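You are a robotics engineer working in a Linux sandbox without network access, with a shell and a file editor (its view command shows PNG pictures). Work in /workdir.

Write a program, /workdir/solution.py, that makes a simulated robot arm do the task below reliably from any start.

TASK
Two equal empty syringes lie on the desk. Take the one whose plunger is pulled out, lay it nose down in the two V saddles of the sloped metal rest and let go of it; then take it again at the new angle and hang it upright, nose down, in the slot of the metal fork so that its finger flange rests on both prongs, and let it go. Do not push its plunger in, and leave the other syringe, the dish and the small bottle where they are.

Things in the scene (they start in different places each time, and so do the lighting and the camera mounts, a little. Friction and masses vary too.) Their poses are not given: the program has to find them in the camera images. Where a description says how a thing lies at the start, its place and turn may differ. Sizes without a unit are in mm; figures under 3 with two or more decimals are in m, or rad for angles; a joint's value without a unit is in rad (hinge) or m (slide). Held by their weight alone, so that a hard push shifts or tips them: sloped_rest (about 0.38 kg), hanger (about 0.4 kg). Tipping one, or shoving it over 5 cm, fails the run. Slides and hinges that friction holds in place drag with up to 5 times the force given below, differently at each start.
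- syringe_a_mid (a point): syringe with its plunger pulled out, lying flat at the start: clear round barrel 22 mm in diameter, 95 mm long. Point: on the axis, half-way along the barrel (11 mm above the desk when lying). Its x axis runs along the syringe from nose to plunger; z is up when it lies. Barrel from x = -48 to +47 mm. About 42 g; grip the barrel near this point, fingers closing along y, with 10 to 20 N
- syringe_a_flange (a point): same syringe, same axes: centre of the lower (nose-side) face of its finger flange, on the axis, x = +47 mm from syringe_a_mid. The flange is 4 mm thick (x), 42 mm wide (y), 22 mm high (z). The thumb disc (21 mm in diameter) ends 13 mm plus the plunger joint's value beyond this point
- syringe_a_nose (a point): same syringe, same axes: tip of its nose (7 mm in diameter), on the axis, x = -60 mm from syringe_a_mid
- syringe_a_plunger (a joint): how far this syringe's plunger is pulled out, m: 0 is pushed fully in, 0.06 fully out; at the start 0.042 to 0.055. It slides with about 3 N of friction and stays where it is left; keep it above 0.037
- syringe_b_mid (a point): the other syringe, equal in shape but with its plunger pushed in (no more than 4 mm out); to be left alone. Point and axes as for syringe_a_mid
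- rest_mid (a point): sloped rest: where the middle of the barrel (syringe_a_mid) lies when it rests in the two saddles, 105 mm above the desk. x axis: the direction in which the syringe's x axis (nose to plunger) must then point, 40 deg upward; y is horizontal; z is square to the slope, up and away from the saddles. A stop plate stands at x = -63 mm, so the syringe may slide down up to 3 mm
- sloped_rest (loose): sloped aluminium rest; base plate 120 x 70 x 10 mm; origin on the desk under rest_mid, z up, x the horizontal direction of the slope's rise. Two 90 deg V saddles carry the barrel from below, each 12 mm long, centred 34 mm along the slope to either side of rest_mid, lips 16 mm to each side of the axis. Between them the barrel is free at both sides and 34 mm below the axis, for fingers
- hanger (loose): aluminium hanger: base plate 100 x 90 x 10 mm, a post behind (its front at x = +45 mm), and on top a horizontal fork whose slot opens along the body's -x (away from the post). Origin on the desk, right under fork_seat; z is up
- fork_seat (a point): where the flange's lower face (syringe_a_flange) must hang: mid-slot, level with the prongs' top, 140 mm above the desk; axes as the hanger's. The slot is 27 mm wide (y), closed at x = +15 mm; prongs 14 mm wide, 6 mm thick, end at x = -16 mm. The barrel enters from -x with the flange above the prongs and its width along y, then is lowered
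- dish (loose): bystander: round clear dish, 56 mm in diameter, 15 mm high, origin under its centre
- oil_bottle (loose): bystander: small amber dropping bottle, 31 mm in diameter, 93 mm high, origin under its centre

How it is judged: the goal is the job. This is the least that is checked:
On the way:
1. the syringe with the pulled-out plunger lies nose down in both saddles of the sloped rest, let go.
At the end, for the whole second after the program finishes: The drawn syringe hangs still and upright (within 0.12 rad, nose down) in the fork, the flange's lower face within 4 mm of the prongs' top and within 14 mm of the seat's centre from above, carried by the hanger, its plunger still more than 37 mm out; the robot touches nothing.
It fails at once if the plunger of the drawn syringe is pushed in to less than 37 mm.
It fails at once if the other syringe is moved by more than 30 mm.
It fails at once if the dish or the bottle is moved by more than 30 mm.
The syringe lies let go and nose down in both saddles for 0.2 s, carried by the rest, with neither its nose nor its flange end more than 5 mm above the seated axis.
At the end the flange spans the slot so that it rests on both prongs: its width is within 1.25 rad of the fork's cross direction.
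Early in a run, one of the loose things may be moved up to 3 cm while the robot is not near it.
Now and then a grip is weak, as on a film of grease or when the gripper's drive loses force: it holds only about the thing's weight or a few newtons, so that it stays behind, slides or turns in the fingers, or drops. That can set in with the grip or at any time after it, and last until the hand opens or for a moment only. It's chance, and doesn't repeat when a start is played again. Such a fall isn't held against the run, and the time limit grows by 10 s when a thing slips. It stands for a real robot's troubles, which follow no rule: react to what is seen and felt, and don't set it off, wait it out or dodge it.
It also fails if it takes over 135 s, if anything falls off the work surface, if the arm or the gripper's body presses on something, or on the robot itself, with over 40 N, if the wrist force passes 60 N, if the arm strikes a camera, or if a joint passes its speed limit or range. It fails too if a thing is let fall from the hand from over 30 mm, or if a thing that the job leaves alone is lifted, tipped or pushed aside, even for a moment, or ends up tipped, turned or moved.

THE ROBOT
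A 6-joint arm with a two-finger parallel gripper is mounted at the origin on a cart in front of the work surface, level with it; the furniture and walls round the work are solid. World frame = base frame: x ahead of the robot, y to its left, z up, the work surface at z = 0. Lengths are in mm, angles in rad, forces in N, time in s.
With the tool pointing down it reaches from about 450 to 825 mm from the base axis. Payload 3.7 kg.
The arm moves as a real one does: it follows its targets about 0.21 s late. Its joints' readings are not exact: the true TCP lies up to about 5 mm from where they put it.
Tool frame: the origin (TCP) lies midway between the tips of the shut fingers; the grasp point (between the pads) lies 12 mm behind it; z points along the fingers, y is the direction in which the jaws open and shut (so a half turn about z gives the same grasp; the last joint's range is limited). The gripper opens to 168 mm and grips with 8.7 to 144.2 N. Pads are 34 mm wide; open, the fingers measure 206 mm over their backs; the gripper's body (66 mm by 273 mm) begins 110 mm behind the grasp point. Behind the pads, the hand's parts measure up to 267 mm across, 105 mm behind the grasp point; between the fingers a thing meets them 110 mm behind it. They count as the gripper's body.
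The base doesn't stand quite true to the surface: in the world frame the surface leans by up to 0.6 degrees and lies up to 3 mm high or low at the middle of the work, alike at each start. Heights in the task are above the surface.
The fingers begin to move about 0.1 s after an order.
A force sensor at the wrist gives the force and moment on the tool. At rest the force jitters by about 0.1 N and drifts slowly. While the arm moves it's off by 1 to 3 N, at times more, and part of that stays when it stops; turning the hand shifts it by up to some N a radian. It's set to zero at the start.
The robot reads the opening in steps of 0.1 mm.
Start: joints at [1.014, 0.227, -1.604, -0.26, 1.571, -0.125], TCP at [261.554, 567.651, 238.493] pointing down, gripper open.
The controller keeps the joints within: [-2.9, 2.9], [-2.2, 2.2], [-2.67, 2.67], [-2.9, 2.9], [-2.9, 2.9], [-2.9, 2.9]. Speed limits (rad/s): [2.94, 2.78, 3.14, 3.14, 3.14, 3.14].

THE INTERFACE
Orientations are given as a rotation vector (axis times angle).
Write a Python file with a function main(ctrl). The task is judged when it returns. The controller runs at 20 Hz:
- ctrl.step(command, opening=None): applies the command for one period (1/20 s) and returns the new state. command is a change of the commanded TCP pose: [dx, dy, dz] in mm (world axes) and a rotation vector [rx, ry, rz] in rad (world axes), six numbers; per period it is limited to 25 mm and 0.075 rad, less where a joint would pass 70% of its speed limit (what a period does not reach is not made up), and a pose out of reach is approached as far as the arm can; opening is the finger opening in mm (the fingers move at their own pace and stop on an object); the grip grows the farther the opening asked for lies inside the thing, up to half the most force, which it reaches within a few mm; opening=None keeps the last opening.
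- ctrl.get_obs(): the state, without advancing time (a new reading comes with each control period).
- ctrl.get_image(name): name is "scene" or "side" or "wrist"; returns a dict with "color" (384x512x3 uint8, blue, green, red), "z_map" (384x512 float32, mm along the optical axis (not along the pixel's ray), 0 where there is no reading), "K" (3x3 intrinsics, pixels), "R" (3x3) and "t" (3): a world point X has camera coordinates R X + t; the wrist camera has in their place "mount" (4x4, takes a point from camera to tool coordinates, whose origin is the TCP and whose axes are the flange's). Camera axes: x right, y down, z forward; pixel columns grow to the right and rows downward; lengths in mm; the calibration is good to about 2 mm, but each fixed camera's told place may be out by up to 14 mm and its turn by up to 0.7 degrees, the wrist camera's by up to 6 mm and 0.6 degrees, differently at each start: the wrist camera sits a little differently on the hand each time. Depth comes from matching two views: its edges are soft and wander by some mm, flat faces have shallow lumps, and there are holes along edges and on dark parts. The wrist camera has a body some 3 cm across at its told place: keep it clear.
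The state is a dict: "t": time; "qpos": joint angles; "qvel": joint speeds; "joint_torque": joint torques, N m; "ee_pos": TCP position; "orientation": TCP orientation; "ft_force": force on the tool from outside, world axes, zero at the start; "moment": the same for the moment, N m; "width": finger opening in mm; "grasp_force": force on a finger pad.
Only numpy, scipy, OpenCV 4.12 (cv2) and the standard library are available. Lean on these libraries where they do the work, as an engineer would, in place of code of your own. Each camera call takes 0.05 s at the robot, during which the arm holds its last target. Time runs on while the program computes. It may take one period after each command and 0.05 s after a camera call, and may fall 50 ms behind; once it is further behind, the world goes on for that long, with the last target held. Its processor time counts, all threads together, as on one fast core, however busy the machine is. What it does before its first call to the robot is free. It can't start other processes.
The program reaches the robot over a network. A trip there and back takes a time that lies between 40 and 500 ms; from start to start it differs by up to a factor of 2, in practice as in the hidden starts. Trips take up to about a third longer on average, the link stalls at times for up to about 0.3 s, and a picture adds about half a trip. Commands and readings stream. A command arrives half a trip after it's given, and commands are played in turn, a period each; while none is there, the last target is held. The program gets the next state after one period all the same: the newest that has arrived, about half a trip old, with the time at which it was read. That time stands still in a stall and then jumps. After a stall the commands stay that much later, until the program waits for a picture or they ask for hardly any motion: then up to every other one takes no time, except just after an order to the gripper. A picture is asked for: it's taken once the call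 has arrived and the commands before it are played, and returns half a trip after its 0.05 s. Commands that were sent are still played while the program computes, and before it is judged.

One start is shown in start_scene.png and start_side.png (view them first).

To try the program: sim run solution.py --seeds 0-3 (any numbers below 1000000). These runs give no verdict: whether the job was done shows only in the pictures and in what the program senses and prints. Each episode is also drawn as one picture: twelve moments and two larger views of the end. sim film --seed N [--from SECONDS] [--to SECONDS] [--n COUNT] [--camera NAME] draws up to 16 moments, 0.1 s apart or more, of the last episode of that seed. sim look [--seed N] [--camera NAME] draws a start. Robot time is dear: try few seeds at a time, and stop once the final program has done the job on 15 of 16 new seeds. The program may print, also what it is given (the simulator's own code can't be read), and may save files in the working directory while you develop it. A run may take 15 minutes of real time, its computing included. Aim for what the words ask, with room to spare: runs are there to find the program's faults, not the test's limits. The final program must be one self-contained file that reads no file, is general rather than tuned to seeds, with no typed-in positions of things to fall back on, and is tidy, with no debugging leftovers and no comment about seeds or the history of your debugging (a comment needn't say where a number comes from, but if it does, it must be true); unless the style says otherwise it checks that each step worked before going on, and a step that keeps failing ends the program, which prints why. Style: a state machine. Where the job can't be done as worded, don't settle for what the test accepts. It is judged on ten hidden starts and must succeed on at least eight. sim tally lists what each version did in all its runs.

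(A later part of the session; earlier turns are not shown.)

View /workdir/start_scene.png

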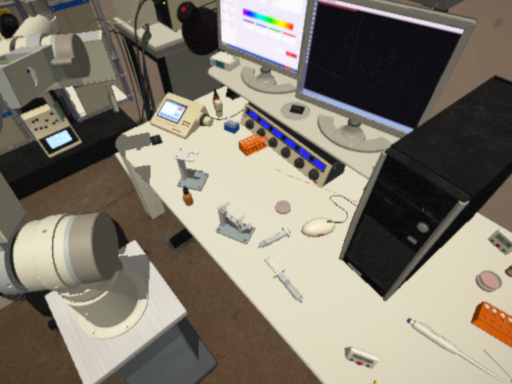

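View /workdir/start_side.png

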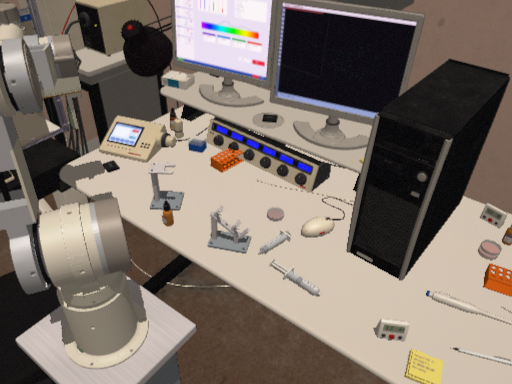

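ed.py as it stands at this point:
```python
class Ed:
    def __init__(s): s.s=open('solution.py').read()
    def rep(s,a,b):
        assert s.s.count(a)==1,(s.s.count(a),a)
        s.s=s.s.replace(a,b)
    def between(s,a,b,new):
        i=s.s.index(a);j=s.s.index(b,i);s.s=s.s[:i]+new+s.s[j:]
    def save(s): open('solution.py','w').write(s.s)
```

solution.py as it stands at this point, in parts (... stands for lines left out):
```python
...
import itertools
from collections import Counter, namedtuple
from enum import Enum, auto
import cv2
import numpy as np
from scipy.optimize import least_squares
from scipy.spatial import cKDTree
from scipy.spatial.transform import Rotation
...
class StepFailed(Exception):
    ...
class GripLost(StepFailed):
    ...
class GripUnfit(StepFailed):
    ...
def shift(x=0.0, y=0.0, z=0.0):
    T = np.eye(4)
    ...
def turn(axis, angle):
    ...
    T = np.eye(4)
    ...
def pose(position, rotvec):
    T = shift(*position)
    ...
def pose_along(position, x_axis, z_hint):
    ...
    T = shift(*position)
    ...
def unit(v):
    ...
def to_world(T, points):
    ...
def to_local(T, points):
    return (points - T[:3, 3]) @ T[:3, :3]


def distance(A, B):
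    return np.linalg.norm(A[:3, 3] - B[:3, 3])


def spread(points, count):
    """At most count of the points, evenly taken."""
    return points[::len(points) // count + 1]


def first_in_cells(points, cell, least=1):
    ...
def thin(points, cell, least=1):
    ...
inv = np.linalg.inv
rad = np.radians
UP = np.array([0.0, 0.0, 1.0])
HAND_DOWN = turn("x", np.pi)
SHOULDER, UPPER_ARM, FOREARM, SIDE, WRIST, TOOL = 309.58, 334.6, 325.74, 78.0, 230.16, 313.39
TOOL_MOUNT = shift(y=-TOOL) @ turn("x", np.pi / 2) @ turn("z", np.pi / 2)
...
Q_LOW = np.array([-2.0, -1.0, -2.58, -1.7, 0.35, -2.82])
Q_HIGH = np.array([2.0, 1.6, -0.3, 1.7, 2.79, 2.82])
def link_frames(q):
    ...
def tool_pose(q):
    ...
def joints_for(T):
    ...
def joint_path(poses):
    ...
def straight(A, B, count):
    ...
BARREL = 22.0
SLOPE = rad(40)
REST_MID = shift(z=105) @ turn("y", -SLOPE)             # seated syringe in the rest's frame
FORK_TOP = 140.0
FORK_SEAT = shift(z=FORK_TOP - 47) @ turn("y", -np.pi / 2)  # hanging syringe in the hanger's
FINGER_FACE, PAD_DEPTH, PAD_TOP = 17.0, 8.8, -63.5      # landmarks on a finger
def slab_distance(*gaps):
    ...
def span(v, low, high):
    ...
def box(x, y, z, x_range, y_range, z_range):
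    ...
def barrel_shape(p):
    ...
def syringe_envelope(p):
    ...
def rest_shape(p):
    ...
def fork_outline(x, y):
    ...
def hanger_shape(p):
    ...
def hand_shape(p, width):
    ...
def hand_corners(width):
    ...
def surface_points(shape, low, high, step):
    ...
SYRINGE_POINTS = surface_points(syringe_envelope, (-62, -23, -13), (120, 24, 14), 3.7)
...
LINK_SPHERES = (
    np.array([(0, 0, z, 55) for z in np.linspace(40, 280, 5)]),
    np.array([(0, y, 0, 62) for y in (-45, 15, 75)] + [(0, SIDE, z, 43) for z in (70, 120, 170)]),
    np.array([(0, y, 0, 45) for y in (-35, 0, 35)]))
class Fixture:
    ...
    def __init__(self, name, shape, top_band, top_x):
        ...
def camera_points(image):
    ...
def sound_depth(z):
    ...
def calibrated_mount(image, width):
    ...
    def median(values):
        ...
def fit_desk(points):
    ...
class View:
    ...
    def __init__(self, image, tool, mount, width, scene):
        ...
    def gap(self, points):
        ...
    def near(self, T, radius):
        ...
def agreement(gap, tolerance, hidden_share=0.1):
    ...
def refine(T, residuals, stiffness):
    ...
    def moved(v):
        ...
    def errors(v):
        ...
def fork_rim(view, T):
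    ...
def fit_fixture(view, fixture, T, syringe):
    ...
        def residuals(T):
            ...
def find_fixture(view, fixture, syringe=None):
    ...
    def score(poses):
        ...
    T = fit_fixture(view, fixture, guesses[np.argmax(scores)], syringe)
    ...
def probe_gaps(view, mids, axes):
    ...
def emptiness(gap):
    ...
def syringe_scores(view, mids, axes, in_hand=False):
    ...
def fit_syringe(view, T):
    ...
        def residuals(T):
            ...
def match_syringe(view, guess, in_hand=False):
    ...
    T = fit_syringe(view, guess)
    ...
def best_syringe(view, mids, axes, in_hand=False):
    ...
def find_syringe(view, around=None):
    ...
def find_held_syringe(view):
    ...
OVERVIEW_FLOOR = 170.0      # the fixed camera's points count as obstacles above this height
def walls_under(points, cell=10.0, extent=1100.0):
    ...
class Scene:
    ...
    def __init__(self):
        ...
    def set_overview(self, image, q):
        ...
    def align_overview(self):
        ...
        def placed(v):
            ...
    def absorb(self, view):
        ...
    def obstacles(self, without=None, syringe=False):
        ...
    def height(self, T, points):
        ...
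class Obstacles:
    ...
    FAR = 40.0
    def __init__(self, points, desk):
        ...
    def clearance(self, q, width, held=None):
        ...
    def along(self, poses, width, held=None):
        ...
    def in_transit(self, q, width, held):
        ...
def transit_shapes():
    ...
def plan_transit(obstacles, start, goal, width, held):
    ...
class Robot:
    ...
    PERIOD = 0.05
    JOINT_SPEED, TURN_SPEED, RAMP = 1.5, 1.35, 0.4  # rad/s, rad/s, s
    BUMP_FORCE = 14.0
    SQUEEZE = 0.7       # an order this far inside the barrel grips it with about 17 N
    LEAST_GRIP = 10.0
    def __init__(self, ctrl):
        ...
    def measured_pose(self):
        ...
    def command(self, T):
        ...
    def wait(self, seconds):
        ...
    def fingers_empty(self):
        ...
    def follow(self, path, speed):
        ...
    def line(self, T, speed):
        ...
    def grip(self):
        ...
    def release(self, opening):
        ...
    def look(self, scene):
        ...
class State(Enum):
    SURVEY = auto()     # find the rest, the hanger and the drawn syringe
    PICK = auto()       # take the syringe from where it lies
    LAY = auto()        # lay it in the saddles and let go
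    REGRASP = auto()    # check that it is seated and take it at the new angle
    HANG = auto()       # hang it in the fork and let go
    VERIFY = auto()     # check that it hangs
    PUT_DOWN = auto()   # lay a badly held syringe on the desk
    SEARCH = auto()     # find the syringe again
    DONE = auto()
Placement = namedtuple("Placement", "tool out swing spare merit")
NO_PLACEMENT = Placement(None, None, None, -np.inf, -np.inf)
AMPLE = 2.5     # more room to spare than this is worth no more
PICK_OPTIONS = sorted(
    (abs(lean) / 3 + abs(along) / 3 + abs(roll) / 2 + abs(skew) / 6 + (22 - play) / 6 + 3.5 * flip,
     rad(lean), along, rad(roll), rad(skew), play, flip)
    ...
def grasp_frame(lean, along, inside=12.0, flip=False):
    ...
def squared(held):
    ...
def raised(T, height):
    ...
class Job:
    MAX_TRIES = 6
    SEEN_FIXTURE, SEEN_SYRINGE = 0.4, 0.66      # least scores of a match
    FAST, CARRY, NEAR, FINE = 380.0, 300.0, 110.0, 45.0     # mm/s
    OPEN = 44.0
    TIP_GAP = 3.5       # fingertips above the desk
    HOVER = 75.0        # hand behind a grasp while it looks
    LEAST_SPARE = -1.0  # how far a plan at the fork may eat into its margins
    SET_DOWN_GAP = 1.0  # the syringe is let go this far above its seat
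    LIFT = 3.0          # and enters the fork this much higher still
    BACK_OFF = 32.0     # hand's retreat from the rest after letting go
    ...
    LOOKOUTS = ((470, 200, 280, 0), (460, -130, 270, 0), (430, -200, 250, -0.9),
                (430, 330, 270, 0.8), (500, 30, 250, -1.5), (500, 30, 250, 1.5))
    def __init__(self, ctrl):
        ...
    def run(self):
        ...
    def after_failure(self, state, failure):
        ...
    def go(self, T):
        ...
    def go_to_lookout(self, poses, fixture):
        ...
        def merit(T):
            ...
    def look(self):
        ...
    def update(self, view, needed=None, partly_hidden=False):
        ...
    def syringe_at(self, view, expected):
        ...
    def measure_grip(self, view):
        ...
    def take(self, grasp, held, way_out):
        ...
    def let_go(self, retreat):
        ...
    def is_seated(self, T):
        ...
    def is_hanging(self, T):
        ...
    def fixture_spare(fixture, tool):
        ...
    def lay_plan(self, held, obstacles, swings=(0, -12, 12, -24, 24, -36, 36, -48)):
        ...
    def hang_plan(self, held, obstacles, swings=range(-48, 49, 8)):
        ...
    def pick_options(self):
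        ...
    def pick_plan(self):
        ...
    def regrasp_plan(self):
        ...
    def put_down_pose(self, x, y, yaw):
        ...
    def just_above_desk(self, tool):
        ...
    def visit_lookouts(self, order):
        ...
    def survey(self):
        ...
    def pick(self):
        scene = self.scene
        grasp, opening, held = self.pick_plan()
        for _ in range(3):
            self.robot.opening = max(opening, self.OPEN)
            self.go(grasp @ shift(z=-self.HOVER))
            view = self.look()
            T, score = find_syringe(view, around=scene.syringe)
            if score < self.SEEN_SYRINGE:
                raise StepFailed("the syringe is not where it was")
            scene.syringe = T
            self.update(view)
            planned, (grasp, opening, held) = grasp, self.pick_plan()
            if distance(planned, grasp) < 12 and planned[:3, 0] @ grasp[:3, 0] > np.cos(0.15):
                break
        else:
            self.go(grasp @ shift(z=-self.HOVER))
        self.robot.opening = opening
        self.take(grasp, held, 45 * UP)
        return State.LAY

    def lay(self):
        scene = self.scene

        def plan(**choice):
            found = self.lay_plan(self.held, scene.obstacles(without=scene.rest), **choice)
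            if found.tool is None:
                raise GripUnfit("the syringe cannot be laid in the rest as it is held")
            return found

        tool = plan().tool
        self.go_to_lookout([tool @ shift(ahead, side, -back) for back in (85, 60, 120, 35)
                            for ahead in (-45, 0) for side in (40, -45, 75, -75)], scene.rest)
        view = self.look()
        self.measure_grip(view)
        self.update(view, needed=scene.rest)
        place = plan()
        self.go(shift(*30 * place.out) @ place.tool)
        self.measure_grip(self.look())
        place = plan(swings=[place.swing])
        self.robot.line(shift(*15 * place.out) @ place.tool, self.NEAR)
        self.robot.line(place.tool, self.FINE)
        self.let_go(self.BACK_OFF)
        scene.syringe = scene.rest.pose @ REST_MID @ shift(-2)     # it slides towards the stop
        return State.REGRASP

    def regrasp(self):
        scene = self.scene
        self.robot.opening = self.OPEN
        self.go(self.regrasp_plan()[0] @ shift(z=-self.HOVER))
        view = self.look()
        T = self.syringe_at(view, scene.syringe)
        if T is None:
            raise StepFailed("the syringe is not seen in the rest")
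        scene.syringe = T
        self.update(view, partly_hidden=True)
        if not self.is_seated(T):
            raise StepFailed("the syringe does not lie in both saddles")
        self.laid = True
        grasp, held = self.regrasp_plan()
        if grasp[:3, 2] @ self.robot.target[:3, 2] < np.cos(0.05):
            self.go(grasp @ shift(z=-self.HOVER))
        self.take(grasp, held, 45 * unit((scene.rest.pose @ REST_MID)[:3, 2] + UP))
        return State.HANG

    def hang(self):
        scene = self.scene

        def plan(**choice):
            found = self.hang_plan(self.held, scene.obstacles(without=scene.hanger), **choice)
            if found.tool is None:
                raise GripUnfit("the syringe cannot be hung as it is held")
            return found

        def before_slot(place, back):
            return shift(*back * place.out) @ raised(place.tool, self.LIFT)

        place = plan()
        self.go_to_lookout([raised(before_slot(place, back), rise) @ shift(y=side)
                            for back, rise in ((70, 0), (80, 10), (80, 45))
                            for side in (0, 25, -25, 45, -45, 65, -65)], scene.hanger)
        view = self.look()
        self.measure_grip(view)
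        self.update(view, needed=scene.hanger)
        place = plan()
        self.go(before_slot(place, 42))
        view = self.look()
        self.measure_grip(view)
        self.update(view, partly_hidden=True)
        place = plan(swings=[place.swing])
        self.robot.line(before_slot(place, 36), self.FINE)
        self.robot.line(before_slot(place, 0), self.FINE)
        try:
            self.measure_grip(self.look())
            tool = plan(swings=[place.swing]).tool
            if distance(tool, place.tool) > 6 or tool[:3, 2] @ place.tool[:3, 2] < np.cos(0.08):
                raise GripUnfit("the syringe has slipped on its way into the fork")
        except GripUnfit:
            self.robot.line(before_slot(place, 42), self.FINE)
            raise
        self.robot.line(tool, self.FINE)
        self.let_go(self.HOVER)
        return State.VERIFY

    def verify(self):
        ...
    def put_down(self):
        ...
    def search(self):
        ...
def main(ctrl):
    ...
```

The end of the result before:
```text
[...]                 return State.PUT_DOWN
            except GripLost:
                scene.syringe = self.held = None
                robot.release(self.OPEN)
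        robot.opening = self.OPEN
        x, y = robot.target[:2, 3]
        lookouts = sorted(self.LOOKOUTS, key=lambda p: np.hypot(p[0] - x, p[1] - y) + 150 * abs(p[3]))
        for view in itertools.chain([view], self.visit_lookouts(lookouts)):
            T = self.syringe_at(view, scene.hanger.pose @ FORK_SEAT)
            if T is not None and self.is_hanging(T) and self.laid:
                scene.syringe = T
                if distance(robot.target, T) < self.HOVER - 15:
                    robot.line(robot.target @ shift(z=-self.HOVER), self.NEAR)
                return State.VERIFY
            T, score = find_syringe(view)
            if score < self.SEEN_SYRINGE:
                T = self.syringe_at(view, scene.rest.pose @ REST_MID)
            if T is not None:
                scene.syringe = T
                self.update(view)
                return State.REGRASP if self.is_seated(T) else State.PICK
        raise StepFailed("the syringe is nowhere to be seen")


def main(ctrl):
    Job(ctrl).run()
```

```bash
cd /workdir; python3 - <<'E'
from ed import *
e=Ed()
e.rep('''def spread(''','''def alike(A, B, mm, angle):
    return distance(A, B) < mm and np.trace(A[:3, :3].T @ B[:3, :3]) > 1 + 2 * np.cos(angle)


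def spread(''')
e.rep('if distance(planned, grasp) < 12 and planned[:3, 0] @ grasp[:3, 0] > np.cos(0.15):','if alike(planned, grasp, 12, 0.15):')
e.rep('self.take(grasp, held, 45 * UP)','self.take(grasp, held, -45 * grasp[:3, 2])')
e.rep('''        place = plan(swings=[place.swing])
        self.robot.line(shift(*15''','''        planned, place = place, plan(swings=[place.swing])
        if not alike(planned.tool, place.tool, 6, 0.1):
            raise StepFailed("the syringe has slipped above the rest")
        self.robot.line(shift(*15''')
e.rep('''        place = plan(swings=[place.swing])
        self.robot.line(before_slot(place, 36)''','''        planned, place = place, plan(swings=[place.swing])
        if not alike(planned.tool, place.tool, 6, 0.1):
            raise StepFailed("the syringe has slipped before the fork")
        self.robot.line(before_slot(place, 36)''')
e.rep('if distance(tool, place.tool) > 6 or tool[:3, 2] @ place.tool[:3, 2] < np.cos(0.08):','if not alike(tool, place.tool, 6, 0.1):')
e.rep('''        if grasp[:3, 2] @ self.robot.target[:3, 2] < np.cos(0.05):
''','''        if not alike(grasp @ shift(z=-self.HOVER), self.robot.target, 10, 0.07):
''')
e.save()
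E
mk(){ (cat solution.py; sed "s/^FAULT=None/$1/" hooks.py) > dev.py; }
mk "PICK_OPTIONS[:]=[p for p in PICK_OPTIONS if p[-1]];FAULT=None"; sim run dev.py --seeds 17 | grep -v -e '^ *rest' -e '^ *hanger'
mk "FAULT=(lambda j:j._st=='regrasp' and j.robot.gripping and distance(j.robot.target,j.scene.syringe)>35,12,30.)"; sim run dev.py --seeds 18| grep -v -e '^ *rest' -e '^ *hanger'
mk "FAULT=(lambda j:j._st=='lay' and j.held is not None and distance(j.robot.target,j.scene.rest.pose@REST_MID)<55,12,30.)"; sim run dev.py --seeds 19| grep -v -e '^ *rest' -e '^ *hanger'
mk "FAULT=(lambda j:j._st=='hang' and j.held is not None and distance(j.robot.target,j.scene.hanger.pose@FORK_SEAT)<60,12,30.)"; sim run dev.py --seeds 20| grep -v -e '^ *rest' -e '^ *hanger'
```

```text
seed 17: ran (48.05 s, 1.18 s of it while the program computed)
  peaks (forces smoothed over 0.04 s; joint_speed as a share of its limit): {'wrist_N': 3.24, 'joint_speed': 0.44}
  printed:
       0.0 s  SURVEY
       7.0 s  PICK
            held [ 1.7  0.1 -7.1] yaw -179.6 pitch -0.1 roll -0.0 score 0.86 F 16.6 w 21.75 op 21.30
      16.4 s  LAY
            held [ 2.   0.1 -7.2] yaw -179.5 pitch -0.1 roll -0.0 score 0.90 F 16.6 w 21.75 op 21.30
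            held [ 2.   0.2 -7.1] yaw -179.6 pitch 0.0 roll -0.0 score 0.87 F 16.6 w 21.75 op 21.30
      24.9 s  REGRASP
            in rest [-1.4 -0.7 -0.3] yaw -0.8 pitch 0.1 roll -0.3
            held [ -1.5  -0.1 -14.5] yaw -0.0 pitch -27.2 roll 1.5 score 0.91 F 16.1 w 21.61 op 21.30
      34.3 s  HANG
            held [ -1.5   0.1 -14.6] yaw -0.1 pitch -27.1 roll 1.6 score 0.88 F 16.1 w 21.61 op 21.30
            held [ -1.6  -0.  -14.6] yaw 0.1 pitch -27.0 roll 1.4 score 0.87 F 16.1 w 21.61 op 21.30
            held [ -1.6  -0.  -14.6] yaw 0.2 pitch -27.1 roll 1.2 score 0.90 F 16.1 w 21.61 op 21.30
      45.3 s  VERIFY
            in fork [47.  -0.4  0.1] yaw -0.3 pitch 0.1 roll -1.9
      46.5 s  done: the syringe hangs in the fork
    data/r_7d3c.pkl
    max force {'survey': 4.0, 'pick': 3.0, 'lay': 3.1, 'regrasp': 2.0, 'hang': 3.0, 'verify': 1.7} max grip 16.6
seed 17 drawn, picture: /workdir/pics/film_30_17.png
1 run
seed 18: ran (47.64 s, 2.15 s of it while the program computed)
  peaks (forces smoothed over 0.04 s; joint_speed as a share of its limit): {'wrist_N': 3.19, 'joint_speed': 0.47}
  printed:
       0.0 s  SURVEY
       7.4 s  PICK
            held [ 0.5 -0.2 -7.2] yaw 0.5 pitch -0.2 roll 0.4 score 0.87 F 16.7 w 21.75 op 21.30
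      15.5 s  LAY
            held [ 0.4 -0.2 -7.2] yaw 0.7 pitch -0.3 roll -1.5 score 0.87 F 16.7 w 21.75 op 21.30
            held [ 0.5 -0.2 -7.2] yaw 0.2 pitch -0.2 roll -0.5 score 0.86 F 16.7 w 21.75 op 21.30
      25.2 s  REGRASP
            in rest [-3.4 -0.6 -0.1] yaw 0.2 pitch 0.3 roll 2.9
            held [ -2.4  -0.3 -13.4] yaw 0.4 pitch -21.1 roll -24.4 score 0.83 F 16.5 w 21.75 op 21.30
      33.8 s  HANG
            held [ -2.5  -0.2 -13.4] yaw 0.2 pitch -21.1 roll -23.9 score 0.79 F 16.8 w 21.75 op 21.30
            held [ -2.7  -0.3 -13.4] yaw 0.5 pitch -21.1 roll -24.2 score 0.86 F 16.8 w 21.75 op 21.30
            held [ -2.6  -0.2 -13.4] yaw 0.4 pitch -21.1 roll -23.2 score 0.87 F 16.8 w 21.75 op 21.30
      44.8 s  VERIFY
            in fork [46.8 -0.1  0.3] yaw -0.2 pitch 0.1 roll -7.4
      46.0 s  done: the syringe hangs in the fork
    data/r_5c45.pkl
    max force {'survey': 3.4, 'pick': 2.7, 'lay': 3.0, 'regrasp': 2.9, 'hang': 3.6, 'verify': 2.0} max grip 17.0
seed 18 drawn, picture: /workdir/pics/film_31_18.png
1 run
seed 19: ran (91.37 s, 4.0 s of it while the program computed)
  peaks (forces smoothed over 0.04 s; joint_speed as a share of its limit): {'wrist_N': 5.96, 'joint_speed': 0.47}
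  printed:
       0.0 s  SURVEY
       7.1 s  PICK
            held [ 0.5 -0.3 -8. ] yaw 0.4 pitch -0.6 roll -0.3 score 0.86 F 16.8 w 21.75 op 21.30
      14.8 s  LAY
            held [ 0.4 -0.2 -7.9] yaw 0.2 pitch -0.5 roll -0.6 score 0.86 F 16.8 w 21.75 op 21.30
       FAULT injected
      20.7 s  LAY: the syringe is not in the hand
      20.7 s  SEARCH
            in rest [-116.1  -82.5  -19.3] yaw 37.1 pitch -27.4 roll 20.3
      32.0 s  PICK
      42.4 s  PICK: the syringe is in the hand, but loose or not well seen
      42.4 s  PUT_DOWN
      48.9 s  SEARCH
            in rest [-167.1  132.5   23.9] yaw 31.8 pitch -28.6 roll 17.6
      56.2 s  PICK
      60.0 s  PICK: the syringe is not where it was
      60.0 s  SEARCH
            in rest [-166.2  133.3   23.6] yaw 31.7 pitch -28.9 roll 17.6
      64.8 s  PICK
      68.3 s  PICK: the syringe is not where it was
      68.3 s  SEARCH
            in rest [-168.5  130.6   25. ] yaw 31.9 pitch -29.1 roll 17.6
      69.5 s  PICK
      71.3 s  PICK: the syringe is not where it was
      71.3 s  SEARCH
            in rest [-168.4  131.1   25.5] yaw 32.1 pitch -29.0 roll 18.0
      78.6 s  PICK
      82.3 s  PICK: the syringe is not where it was
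      82.3 s  SEARCH
            in rest [-167.5  132.4   23.4] yaw 32.0 pitch -28.9 roll 17.7
    giving up: PICK keeps failing; last trouble: PICK: the syringe is not where it was
    data/r_1e9b.pkl
    max force {'survey': 5.4, 'pick': 3.6, 'lay': 3.1, 'search': 4.4, 'put_down': 6.3} max grip 17.1
seed 19 drawn, picture: /workdir/pics/film_32_19.png
1 run
seed 20: ran (78.14 s, 3.35 s of it while the program computed)
  peaks (forces smoothed over 0.04 s; joint_speed as a share of its limit): {'wrist_N': 3.63, 'joint_speed': 0.47}
  printed:
       0.0 s  SURVEY
       6.8 s  PICK
            held [ 0.6 -0.4 -7.7] yaw 0.4 pitch -0.3 roll 0.0 score 0.87 F 16.6 w 21.75 op 21.30
      14.7 s  LAY
            held [ 0.5 -0.4 -7.7] yaw 0.3 pitch -0.3 roll -0.9 score 0.86 F 16.6 w 21.75 op 21.30
            held [ 0.6 -0.4 -7.7] yaw 0.0 pitch -0.4 roll -0.4 score 0.85 F 16.6 w 21.75 op 21.30
      23.5 s  REGRASP
            in rest [-2.5 -0.2 -0.6] yaw 0.5 pitch 0.2 roll -0.1
            held [ -2.5  -0.5 -14.5] yaw 0.0 pitch -26.7 roll -1.7 score 0.86 F 15.8 w 21.61 op 21.30
      30.8 s  HANG
            held [ -2.6  -0.2 -14.6] yaw 0.0 pitch -26.7 roll -2.3 score 0.88 F 15.8 w 21.61 op 21.30
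       FAULT injected
      35.9 s  HANG: the syringe is not in the hand
      35.9 s  SEARCH
            in rest [ 193.4   89.1 -190.5] yaw 30.9 pitch 19.8 roll 27.4
      38.4 s  PICK
            held [  0.7  -0.4 -12.2] yaw 0.4 pitch -6.9 roll 43.6 score 0.76 F 16.8 w 21.75 op 21.30
      47.3 s  LAY
            held [  0.7  -0.4 -12.2] yaw 0.4 pitch -6.9 roll 36.0 score 0.79 F 16.8 w 21.75 op 21.30
            held [  0.7  -0.3 -12.2] yaw -0.2 pitch -7.1 roll 60.8 score 0.77 F 16.8 w 21.75 op 21.30
      55.9 s  REGRASP
            in rest [-2.9 -0.  -0.2] yaw 0.5 pitch -0.3 roll -48.1
            held [ -2.1  -0.6 -13.3] yaw 0.1 pitch -27.4 roll 32.9 score 0.89 F 16.1 w 21.75 op 21.30
      64.3 s  HANG
            held [ -2.   -0.5 -13.3] yaw 0.4 pitch -27.3 roll 33.4 score 0.82 F 16.4 w 21.75 op 21.30
            held [ -2.1  -0.5 -13.4] yaw 0.4 pitch -27.2 roll 33.9 score 0.90 F 16.4 w 21.75 op 21.30
            held [ -2.1  -0.4 -13.3] yaw 0.2 pitch -27.5 roll 30.7 score 0.90 F 16.4 w 21.75 op 21.30
      75.6 s  VERIFY
            in fork [47.8  0.3  0.3] yaw 0.4 pitch -0.1 roll -26.3
      76.6 s  done: the syringe hangs in the fork
    data/r_98e3.pkl
    max force {'survey': 4.1, 'pick': 4.0, 'lay': 3.8, 'regrasp': 4.5, 'hang': 4.5, 'search': 1.5, 'verify': 2.2} max grip 16.8
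seed 20 drawn, picture: /workdir/pics/film_33_20.png
1 run
```

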